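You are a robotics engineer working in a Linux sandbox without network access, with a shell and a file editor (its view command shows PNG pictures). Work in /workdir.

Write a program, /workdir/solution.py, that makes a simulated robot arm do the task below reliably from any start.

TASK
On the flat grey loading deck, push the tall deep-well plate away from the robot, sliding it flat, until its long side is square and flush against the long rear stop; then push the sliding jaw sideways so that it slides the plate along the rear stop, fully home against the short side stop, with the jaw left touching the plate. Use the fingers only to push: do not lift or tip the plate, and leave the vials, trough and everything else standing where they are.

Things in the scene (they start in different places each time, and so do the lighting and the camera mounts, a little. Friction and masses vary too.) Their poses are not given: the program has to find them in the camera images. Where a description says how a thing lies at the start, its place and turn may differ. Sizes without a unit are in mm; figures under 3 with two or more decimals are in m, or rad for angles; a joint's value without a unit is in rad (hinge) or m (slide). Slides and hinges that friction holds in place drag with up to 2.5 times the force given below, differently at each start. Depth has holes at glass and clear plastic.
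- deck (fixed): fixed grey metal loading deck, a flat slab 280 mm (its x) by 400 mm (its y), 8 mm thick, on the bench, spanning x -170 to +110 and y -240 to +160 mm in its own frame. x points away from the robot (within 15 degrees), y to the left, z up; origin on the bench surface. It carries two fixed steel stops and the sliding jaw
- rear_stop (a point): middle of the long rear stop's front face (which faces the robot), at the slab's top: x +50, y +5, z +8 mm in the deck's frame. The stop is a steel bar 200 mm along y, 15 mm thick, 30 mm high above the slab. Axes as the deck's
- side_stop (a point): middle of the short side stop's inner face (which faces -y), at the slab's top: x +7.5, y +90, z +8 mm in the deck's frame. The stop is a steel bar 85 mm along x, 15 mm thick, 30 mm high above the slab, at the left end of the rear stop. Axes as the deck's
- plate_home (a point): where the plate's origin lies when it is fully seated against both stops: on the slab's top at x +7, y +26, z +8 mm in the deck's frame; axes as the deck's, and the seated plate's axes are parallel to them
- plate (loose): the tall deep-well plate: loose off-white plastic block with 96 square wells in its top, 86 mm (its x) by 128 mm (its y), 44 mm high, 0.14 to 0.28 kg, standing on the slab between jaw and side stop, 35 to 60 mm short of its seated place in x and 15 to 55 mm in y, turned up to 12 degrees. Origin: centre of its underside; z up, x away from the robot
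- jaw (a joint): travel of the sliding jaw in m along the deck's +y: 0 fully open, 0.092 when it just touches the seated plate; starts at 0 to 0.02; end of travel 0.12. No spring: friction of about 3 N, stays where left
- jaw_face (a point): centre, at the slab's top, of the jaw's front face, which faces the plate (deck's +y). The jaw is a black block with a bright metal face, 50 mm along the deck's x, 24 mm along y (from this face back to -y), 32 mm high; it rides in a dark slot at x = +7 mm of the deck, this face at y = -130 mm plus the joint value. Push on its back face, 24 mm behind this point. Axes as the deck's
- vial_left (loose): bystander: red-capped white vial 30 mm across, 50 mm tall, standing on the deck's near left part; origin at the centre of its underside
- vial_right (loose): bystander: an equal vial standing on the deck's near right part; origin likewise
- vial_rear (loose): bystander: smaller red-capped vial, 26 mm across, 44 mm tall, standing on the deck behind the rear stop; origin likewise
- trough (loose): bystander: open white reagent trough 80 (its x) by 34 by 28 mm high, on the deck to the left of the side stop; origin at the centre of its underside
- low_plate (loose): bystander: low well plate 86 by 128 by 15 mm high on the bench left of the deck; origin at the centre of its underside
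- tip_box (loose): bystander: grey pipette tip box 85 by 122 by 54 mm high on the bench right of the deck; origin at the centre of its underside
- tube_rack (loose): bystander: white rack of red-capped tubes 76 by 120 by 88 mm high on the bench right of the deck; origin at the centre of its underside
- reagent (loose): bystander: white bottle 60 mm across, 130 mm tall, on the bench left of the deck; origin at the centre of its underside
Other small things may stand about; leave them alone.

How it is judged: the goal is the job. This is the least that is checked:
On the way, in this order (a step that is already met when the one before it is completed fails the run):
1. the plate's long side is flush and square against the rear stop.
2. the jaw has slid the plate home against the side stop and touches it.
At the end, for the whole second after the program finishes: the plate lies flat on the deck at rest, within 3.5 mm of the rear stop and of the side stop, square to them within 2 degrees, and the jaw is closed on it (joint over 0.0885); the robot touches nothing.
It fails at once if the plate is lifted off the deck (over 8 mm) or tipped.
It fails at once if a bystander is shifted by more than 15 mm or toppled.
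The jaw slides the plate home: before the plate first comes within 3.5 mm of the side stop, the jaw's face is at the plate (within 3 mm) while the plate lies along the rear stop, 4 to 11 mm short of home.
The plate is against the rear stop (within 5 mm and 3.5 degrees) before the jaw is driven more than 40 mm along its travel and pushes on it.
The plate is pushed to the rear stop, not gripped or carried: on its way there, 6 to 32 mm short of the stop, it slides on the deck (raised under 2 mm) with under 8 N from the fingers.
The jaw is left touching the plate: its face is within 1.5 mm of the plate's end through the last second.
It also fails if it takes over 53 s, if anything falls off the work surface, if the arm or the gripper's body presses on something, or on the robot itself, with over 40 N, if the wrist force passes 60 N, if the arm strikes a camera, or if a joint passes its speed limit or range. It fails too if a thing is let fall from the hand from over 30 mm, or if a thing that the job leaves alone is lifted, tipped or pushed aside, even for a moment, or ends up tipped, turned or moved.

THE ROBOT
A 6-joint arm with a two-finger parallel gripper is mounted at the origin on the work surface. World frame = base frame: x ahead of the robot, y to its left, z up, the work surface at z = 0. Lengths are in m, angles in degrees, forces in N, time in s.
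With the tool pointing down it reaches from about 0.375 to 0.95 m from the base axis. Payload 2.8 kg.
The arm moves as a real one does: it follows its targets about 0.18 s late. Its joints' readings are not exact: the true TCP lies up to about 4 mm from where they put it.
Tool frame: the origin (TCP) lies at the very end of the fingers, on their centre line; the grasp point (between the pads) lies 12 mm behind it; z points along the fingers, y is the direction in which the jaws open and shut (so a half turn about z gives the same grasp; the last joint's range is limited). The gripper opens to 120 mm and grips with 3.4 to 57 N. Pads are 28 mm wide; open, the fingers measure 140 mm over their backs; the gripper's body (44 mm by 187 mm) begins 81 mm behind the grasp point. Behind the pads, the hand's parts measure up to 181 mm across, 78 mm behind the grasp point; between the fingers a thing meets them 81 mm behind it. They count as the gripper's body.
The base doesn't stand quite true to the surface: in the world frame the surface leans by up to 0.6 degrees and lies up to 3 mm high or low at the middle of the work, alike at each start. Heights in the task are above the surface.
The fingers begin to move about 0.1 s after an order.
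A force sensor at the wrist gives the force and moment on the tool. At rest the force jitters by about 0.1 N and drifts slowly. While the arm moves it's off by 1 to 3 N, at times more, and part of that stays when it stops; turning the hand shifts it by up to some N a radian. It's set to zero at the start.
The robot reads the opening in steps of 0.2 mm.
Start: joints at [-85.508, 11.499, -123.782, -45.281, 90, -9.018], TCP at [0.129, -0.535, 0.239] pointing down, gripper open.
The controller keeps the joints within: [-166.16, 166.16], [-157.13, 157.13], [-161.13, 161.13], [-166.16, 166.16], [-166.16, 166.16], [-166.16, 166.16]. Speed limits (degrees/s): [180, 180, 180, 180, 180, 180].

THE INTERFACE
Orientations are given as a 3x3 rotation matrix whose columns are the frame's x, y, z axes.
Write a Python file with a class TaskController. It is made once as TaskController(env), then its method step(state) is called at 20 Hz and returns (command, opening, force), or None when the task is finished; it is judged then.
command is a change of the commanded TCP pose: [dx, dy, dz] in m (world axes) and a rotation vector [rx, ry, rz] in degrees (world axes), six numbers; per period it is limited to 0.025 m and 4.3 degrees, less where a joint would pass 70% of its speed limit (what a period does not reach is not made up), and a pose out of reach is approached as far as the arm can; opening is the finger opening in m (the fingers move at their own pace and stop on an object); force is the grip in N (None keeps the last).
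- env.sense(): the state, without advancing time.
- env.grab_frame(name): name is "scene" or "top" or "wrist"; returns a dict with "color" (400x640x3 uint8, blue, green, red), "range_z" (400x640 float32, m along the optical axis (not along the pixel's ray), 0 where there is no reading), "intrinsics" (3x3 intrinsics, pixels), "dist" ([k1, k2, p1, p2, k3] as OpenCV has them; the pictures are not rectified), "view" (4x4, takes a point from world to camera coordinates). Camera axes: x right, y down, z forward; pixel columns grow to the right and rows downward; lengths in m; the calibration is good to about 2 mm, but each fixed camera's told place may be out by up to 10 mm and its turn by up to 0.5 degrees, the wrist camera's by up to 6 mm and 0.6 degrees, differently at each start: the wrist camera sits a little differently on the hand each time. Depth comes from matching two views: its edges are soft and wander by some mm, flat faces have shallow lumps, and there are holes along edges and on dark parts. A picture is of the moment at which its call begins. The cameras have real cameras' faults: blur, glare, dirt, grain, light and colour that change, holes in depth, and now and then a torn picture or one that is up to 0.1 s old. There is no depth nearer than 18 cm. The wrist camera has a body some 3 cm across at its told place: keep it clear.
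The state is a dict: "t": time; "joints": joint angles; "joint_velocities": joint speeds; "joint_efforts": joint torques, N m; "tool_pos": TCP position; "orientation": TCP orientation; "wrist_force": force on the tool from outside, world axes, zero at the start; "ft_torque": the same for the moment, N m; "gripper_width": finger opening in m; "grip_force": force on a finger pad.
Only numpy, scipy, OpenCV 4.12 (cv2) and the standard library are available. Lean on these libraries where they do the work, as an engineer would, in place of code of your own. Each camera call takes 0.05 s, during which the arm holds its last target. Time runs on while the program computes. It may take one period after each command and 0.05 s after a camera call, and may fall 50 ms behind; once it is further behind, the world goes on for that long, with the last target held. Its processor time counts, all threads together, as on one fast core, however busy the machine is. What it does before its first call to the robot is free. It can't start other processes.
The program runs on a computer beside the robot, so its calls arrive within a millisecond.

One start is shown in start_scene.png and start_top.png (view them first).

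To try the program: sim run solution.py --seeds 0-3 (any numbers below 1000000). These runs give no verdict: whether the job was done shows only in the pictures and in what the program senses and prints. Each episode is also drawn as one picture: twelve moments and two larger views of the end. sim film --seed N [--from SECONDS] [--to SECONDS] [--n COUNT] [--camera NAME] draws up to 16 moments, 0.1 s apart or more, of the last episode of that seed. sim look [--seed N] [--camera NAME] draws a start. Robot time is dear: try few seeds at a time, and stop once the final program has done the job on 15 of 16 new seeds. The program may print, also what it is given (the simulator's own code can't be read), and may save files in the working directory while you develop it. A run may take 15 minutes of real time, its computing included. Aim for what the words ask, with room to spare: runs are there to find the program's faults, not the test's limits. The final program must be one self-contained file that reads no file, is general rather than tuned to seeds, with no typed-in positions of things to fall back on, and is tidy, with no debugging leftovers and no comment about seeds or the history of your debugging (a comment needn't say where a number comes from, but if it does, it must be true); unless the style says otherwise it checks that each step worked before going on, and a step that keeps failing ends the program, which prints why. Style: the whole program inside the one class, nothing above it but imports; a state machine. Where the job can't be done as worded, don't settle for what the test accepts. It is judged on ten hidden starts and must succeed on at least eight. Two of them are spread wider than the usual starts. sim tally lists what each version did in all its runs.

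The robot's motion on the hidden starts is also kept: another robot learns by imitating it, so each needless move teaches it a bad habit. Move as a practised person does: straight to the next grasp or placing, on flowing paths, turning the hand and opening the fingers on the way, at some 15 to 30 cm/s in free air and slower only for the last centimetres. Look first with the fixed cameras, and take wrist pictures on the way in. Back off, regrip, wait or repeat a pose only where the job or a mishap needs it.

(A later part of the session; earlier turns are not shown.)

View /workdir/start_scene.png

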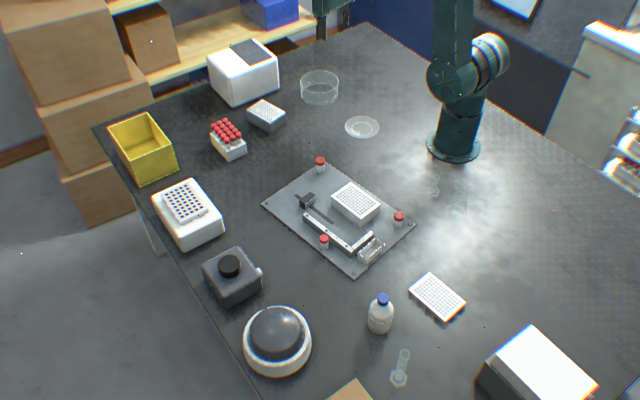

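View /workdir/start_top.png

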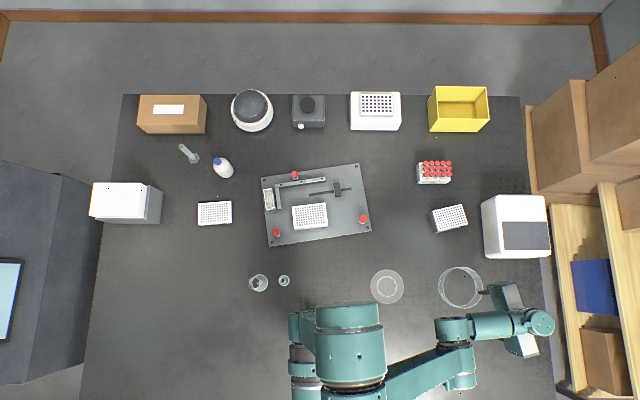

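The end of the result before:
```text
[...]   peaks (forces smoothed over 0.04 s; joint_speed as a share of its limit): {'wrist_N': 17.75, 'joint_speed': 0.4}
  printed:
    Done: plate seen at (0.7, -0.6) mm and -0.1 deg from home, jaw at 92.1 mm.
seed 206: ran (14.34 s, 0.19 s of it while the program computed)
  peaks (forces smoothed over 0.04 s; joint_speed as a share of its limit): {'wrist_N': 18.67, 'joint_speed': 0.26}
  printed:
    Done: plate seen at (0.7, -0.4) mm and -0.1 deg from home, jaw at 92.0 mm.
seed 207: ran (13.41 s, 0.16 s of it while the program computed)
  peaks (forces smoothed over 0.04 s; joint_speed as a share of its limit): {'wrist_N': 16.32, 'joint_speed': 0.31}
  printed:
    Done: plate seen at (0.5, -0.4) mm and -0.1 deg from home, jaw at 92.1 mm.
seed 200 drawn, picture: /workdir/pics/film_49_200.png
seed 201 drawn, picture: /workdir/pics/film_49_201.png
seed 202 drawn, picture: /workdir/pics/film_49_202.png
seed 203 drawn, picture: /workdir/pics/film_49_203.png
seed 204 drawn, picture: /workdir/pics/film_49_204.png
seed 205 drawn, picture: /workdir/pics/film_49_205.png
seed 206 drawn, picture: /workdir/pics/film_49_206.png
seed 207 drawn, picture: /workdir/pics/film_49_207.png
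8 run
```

```bash
cd /workdir; sim run solution.py --seeds 114,118,120,129,135,139,142,153
```

```text
seed 114: ran (17.55 s, 0.05 s of it while the program computed)
  peaks (forces smoothed over 0.04 s; joint_speed as a share of its limit): {'wrist_N': 20.89, 'joint_speed': 0.21}
  printed:
    Done: plate seen at (0.9, -0.9) mm and -0.0 deg from home, jaw at 91.8 mm.
seed 118: ran (14.57 s, 0.27 s of it while the program computed)
  peaks (forces smoothed over 0.04 s; joint_speed as a share of its limit): {'wrist_N': 15.88, 'joint_speed': 0.41}
  printed:
    Done: plate seen at (0.5, -0.8) mm and -0.1 deg from home, jaw at 92.0 mm.
seed 120: ran (16.45 s, 0.05 s of it while the program computed)
  peaks (forces smoothed over 0.04 s; joint_speed as a share of its limit): {'wrist_N': 24.72, 'joint_speed': 0.22}
  printed:
    Done: plate seen at (0.2, -0.6) mm and 0.1 deg from home, jaw at 91.9 mm.
seed 129: ran (17.41 s, 0.06 s of it while the program computed)
  peaks (forces smoothed over 0.04 s; joint_speed as a share of its limit): {'wrist_N': 21.93, 'joint_speed': 0.28}
  printed:
    Done: plate seen at (0.6, -0.8) mm and 0.0 deg from home, jaw at 91.8 mm.
seed 135: ran (13.74 s, 0.14 s of it while the program computed)
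  peaks (forces smoothed over 0.04 s; joint_speed as a share of its limit): {'wrist_N': 23.52, 'joint_speed': 0.27}
  printed:
    Done: plate seen at (0.9, -1.1) mm and -0.1 deg from home, jaw at 91.8 mm.
seed 139: ran (14.05 s, 0.15 s of it while the program computed)
  peaks (forces smoothed over 0.04 s; joint_speed as a share of its limit): {'wrist_N': 18.65, 'joint_speed': 0.26}
  printed:
    Done: plate seen at (0.7, -0.2) mm and -0.1 deg from home, jaw at 92.5 mm.
seed 142: ran (16.87 s, 0.07 s of it while the program computed)
  peaks (forces smoothed over 0.04 s; joint_speed as a share of its limit): {'wrist_N': 26.16, 'joint_speed': 0.25}
  printed:
    Done: plate seen at (0.7, -1.0) mm and 0.1 deg from home, jaw at 91.8 mm.
seed 153: ran (13.8 s, 0.3 s of it while the program computed)
  peaks (forces smoothed over 0.04 s; joint_speed as a share of its limit): {'wrist_N': 22.4, 'joint_speed': 0.24}
  printed:
    Done: plate seen at (0.4, -0.8) mm and 0.1 deg from home, jaw at 91.9 mm.
seed 114 drawn, picture: /workdir/pics/film_57_114.png
seed 118 drawn, picture: /workdir/pics/film_57_118.png
seed 120 drawn, picture: /workdir/pics/film_57_120.png
seed 129 drawn, picture: /workdir/pics/film_57_129.png
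seed 135 drawn, picture: /workdir/pics/film_57_135.png
seed 139 drawn, picture: /workdir/pics/film_57_139.png
seed 142 drawn, picture: /workdir/pics/film_57_142.png
seed 153 drawn, picture: /workdir/pics/film_57_153.png
8 run
```

```bash
cd /workdir; python3 - <<'E'
import cv2,glob,numpy as np
fs=sorted(glob.glob('pics/film_49_*')+glob.glob('pics/film_57_*'))
t=[];d=[]
for f in fs:
    i=cv2.imread(f);w=cv2.resize(i[675:1125,:600],(480,360));cv2.putText(w,f[-7:-4],(400,30),0,.9,(0,255,255),2);t.append(w)
    a,b=i[:225,:300],i[450:675,900:1200]
    x=cv2.resize(cv2.addWeighted(cv2.absdiff(a,b),2,a,.35,0)[45:205,60:273],(480,360),interpolation=cv2.INTER_CUBIC);cv2.putText(x,f[-7:-4],(400,30),0,.9,(0,255,255),2);d.append(x)
for n,l in (('a',t),('b',d)): cv2.imwrite(f'/tmp/{n}.png',np.vstack([np.hstack(l[k:k+4]) for k in range(0,16,4)]))
E
sim tally | tail -30; sed -n '/def make_plan/,/def start_push/p' solution.py; awk 'length>120' solution.py; grep -n -i "seed\|debug" solution.py
```

View /tmp/a.png

View /tmp/b.png

```text
version 1, dev/grab.py: 6 runs, on seeds 0-5; peak wrist force 0 N, highest fall 0 mm, largest shift of a thing to be left alone 0 mm
version 2, dev/appr.py: 4 runs, on seeds 0-3; peak wrist force 2 N, highest fall 0 mm, largest shift of a thing to be left alone 0 mm
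version 3, dev/logged.py: 2 runs, on seeds 0-1; peak wrist force 19 N, highest fall 0 mm, largest shift of a thing to be left alone 0 mm
version 4, dev/logged.py: 4 runs, on seeds 2-5; peak wrist force 21 N, highest fall 0 mm, largest shift of a thing to be left alone 0 mm
version 5, dev/fault.py: 1 runs, on seeds 3; peak wrist force 20 N, highest fall 0 mm, largest shift of a thing to be left alone 0 mm
version 6, solution.py: 8 runs, on seeds 100-107; peak wrist force 60 N, highest fall 0 mm, largest shift of a thing to be left alone 0 mm
version 7, dev/grab2.py: 12 runs, on seeds 101,114,118,120,126,129-130,133,141-142,148,159; peak wrist force 0 N, highest fall 0 mm, largest shift of a thing to be left alone 0 mm
version 8, dev/logged.py: 4 runs, on seeds 101,130,133,141; peak wrist force 24 N, highest fall 0 mm, largest shift of a thing to be left alone 0 mm
version 9, solution.py as it stands: 16 runs, on seeds 114,118,120,129,135,139,142,153,200-207; peak wrist force 26 N, highest fall 0 mm, largest shift of a thing to be left alone 0 mm
    def make_plan(self):
        """Decide how to push the plate next; gives up and returns False if there is no way."""
        lane, room, wanted = self.choose_lane()
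        self.plan = None
        if room < wanted and self.tries["lane"] < self.MAX_TRIES:
            self.plan = self.plan_slide()
        if self.plan is None and (room > min(wanted, 0) or not self.scene["close_up"]):
            tight = room < self.LEAST_ROOM / 2
            self.plan = self.plan_push(lane, self.PUSH_SPEED / 2 if tight else self.PUSH_SPEED)
        if self.plan is None:
            self.give_up("the plate's way to the rear stop is blocked, or the fingers have no room")
            return False
        self.opening = self.plan["opening"]
        return True

    def choose_lane(self):
        """Where along the rear stop to land the plate, the room it has on the way, and the room it needs."""
        start = self.relative(self.scene["plate"], self.scene["deck"])
        slack = max(self.JAW_CLOSED - self.scene["jaw"], 0.0)
        lanes = self.HOME[1] - np.linspace(min(0.027, slack / 2), max(slack - 0.014, slack / 2), 12)
        jaw = np.add(self.JAW, (0, self.scene["jaw"], 0, 0))
        sides = [(along, edge) for along in np.linspace(-0.5, 0.5, 17) for edge in (-0.5, 0.5)]
        outline = np.vstack([sides, np.fliplr(sides)]) * self.PLATE[2:]

        def room(poses):
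            swept = np.vstack([pose[:2] + outline @ self.turn(pose[2]).T for pose in poses])
            return min(self.outside(swept, self.STOPS[1], jaw).min(), self.ROOM)

        # The fingers' friction can steer the plate only so far from the way it faces.
        headings = np.arctan2(lanes - start[1], max(self.HOME[0] - start[0], 0.02))
        excess = np.maximum(np.abs(headings) - np.radians(25), np.abs(headings - start[2]) - np.radians(35))
        options = [(lane, room(np.linspace(start, (self.HOME[0], lane, 0), 24)))
                   for lane in lanes[excess <= max(excess.min(), 0)]]
        lane, best = max(options, key=lambda option: option[1] - 0.15 * abs(option[0] - start[1]))
        if excess.min() > np.radians(8):
            best = min(best, self.LEAST_ROOM / 4)
        return lane, best, min(self.LEAST_ROOM, room([start]) - 0.002)

    def finger_room(self, hand, opening):
        """Least gap between the fingers and a bystander, over hand places in the plate's frame."""
        nearby = self.local(self.bystanders, self.scene["plate"])
        nearby = nearby[np.hypot(*nearby.T) < 0.2]
        fingers = [(x, y, 2 * self.FINGER_HALF_WIDTH, opening + 2 * self.FINGER_THICKNESS) for x, y in hand]
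        return np.sort(np.r_[self.outside(nearby, *fingers), [self.ROOM] * 3])[2]  # ignores stray points

    def plan_push(self, lane, speed):
        """The widest, most central pair of contacts on the long side that clears the bystanders."""
        touch = -self.PLATE[2] / 2 - self.FINGER_HALF_WIDTH
        options = [(self.finger_room([(touch - self.STANDOFF, aside), (touch, aside)], opening), opening, aside)
                   for opening, aside in ((0.08, 0), (0.07, 0.005), (0.07, -0.005), (0.06, 0.01), (0.06, -0.01),
                                          (0.045, 0.01), (0.045, -0.01))]
        room, opening, aside = max(options, key=lambda option: option[0])
        if room < 0.003:
            return None
        return {"hand": (touch - self.STANDOFF, aside), "opening": opening, "lane": lane, "speed": speed}

    def plan_slide(self):
        """A push on the plate's end, through its middle, as straight into the lane as the bystanders allow."""
        _, y, yaw = self.relative(self.scene["plate"], self.scene["deck"])
        shift = self.HOME[1] - (self.JAW_CLOSED - self.scene["jaw"]) / 2 - y
        side, half_length = np.sign(shift), self.PLATE[3] / 2
        shift = side * max(abs(shift) - 0.012, abs(shift) / 2)
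        central = -side * half_length * np.tan(yaw)  # pushed here, the plate goes straight along the deck
        options = []
        for place in np.linspace(-0.036, 0.036, 19):
            edge = np.clip(central, place - self.FINGER_HALF_WIDTH, place + self.FINGER_HALF_WIDTH)
            heading = np.array([-edge / half_length, side])
            slide = heading * shift / (self.turn(yaw) @ heading)[1]
            touch = np.array([place, -side * (half_length + self.FINGER_THICKNESS)])
            hand = touch - heading * self.END_STANDOFF
            room = self.finger_room(np.linspace(hand, touch + slide, 6), 0.0)
            options.append((room - 0.12 * abs(place - central), room, hand, touch + slide - hand, slide))
        _, room, hand, travel, slide = max(options, key=lambda option: option[0])
        if room < 0.003:
            return None
        return {"hand": hand, "opening": 0.0, "travel": travel, "slide": slide}

    def plate_start(self):
        x, y = self.plan["hand"]
        start = self.hover(self.compose(self.scene["plate"], (x, y, 0)))
        if "slide" in self.plan:
            return start
        overhang = 0.03 * np.tan(start[4])  # of leaning fingers, at the plate's top edge
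        return self.hover(self.compose(self.scene["plate"], (x - overhang, y, 0)))

    def jaw_start(self):
        y = self.JAW[1] + self.scene["jaw"] - self.JAW[3] / 2 - self.FINGER_THICKNESS - self.STANDOFF
        return self.hover(self.compose(self.scene["deck"], (self.JAW[0], y, 0)))

    def head_for_plate(self):
        if not self.make_plan():
            return
        start = self.plate_start()
        duration = self.stroke_to(start, self.AIR_SPEED, 0.6, axes=(0, 1, 3, 4))
        self.stroke_to(start, self.DROP_SPEED, 0.45, axes=(2,), delay=max(0.0, duration - 0.85))
        self.enter(self.fly_in)

    def head_for_jaw(self):
        self.opening = 0.0
        self.stroke_to(self.jaw_start(), self.AIR_SPEED, 0.4, axes=(0, 1, 3, 4))
        self.enter(self.lower_to_jaw)

    def lower(self):
        """Bring the fingers down once they are over their place; True as they arrive."""
        if not self.guard():
            return False
        goal, target = self.goal(), self.target(self.clock)
        low = self.scene["level"] + self.PUSH_HEIGHT
        if goal[2] < low + 0.001:
            return target[2] < low + 0.010
        soon_there = np.hypot(*(goal - self.target(self.clock + 0.3))[:2]) < 0.002
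        if soon_there and target[2] < goal[2] + 0.045:
            self.stroke_to(np.full(5, low), self.DROP_SPEED, 0.45, axes=(2,))
        return False

    def start_slide(self):
        travel = self.turn(self.scene["plate"][2]) @ self.plan["travel"]
        length = np.linalg.norm(travel)
        self.watch_push(travel / length, length, self.PLATE_FORCE)
        self.stroke(np.r_[travel, 0, 0, 0], max(length / self.PUSH_SPEED, 0.35) + 0.35, 0.35)

    def start_plate_push(self):
        """Meet the plate's long side head on, then turn it square while pushing it to the rear stop."""
        goal, axes = self.goal(), self.turn(self.scene["deck"][2])
        x, y, yaw = self.relative(goal[[0, 1, 3]], self.scene["deck"])
        travel = self.HOME[0] - self.PLATE[2] / 2 - self.FINGER_HALF_WIDTH - x
        duration = self.start_push(axes[:, 0], travel, self.plan["speed"], self.PLATE_FORCE)
        meeting = self.STANDOFF * np.sin(yaw)
        steering = self.plan["lane"] + self.plan["hand"][1] - y - meeting
        wait = self.STANDOFF / self.plan["speed"] + self.PERIOD
        self.stroke(np.r_[axes[:, 1] * meeting, 0, 0, 0], wait + 0.3, 0.3)
        self.stroke(np.r_[axes[:, 1] * steering, 0, -yaw, -goal[4]], max(duration - wait, 0.6), 0.3, wait)

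    def start_push(self, direction, travel, speed, force):
```

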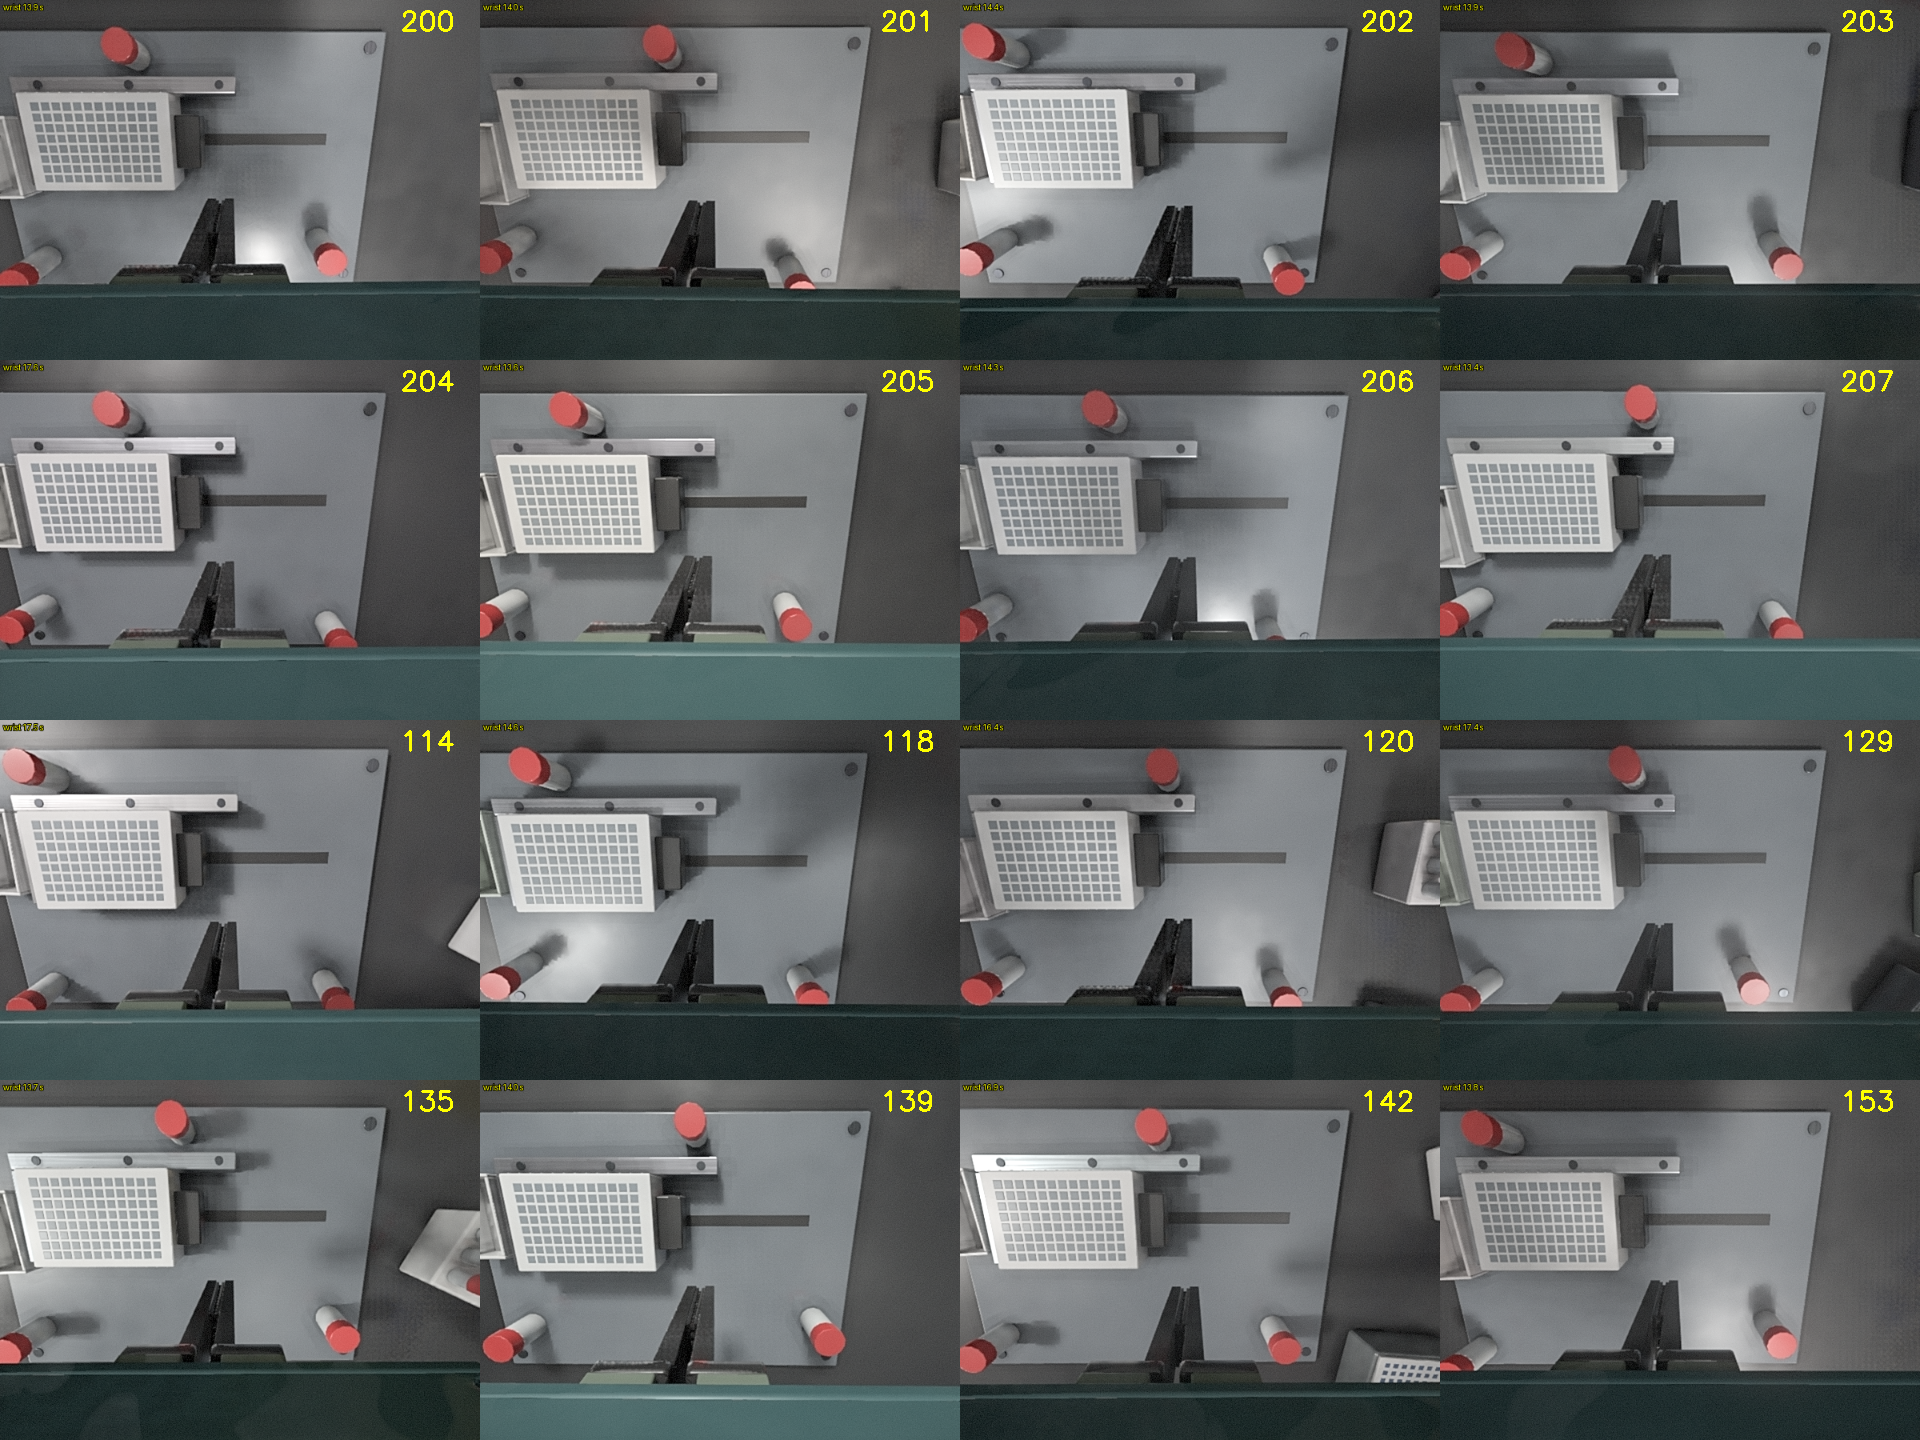

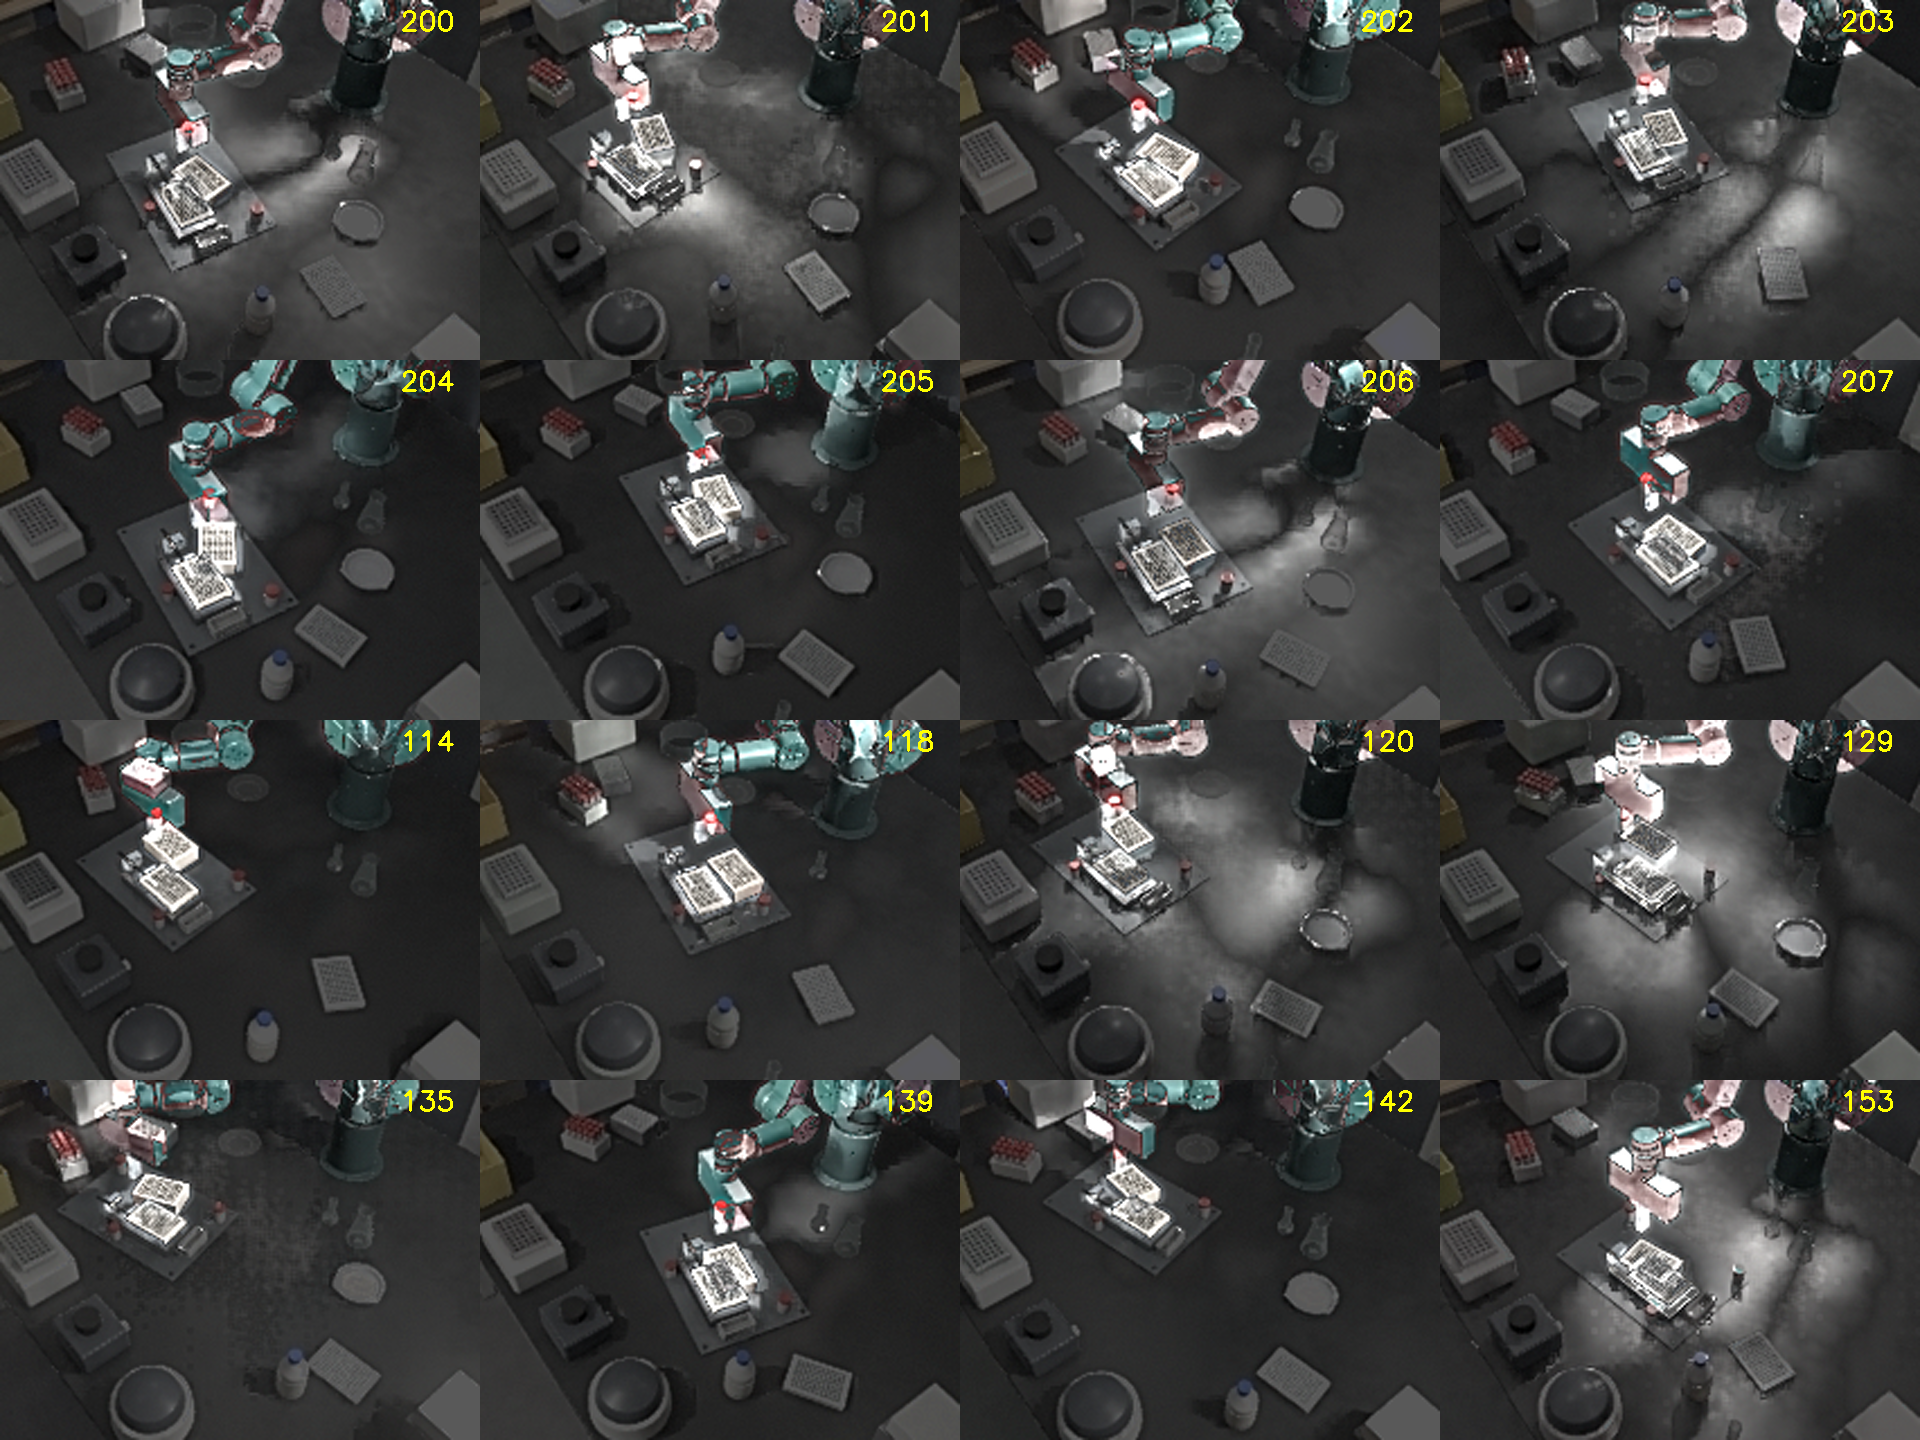

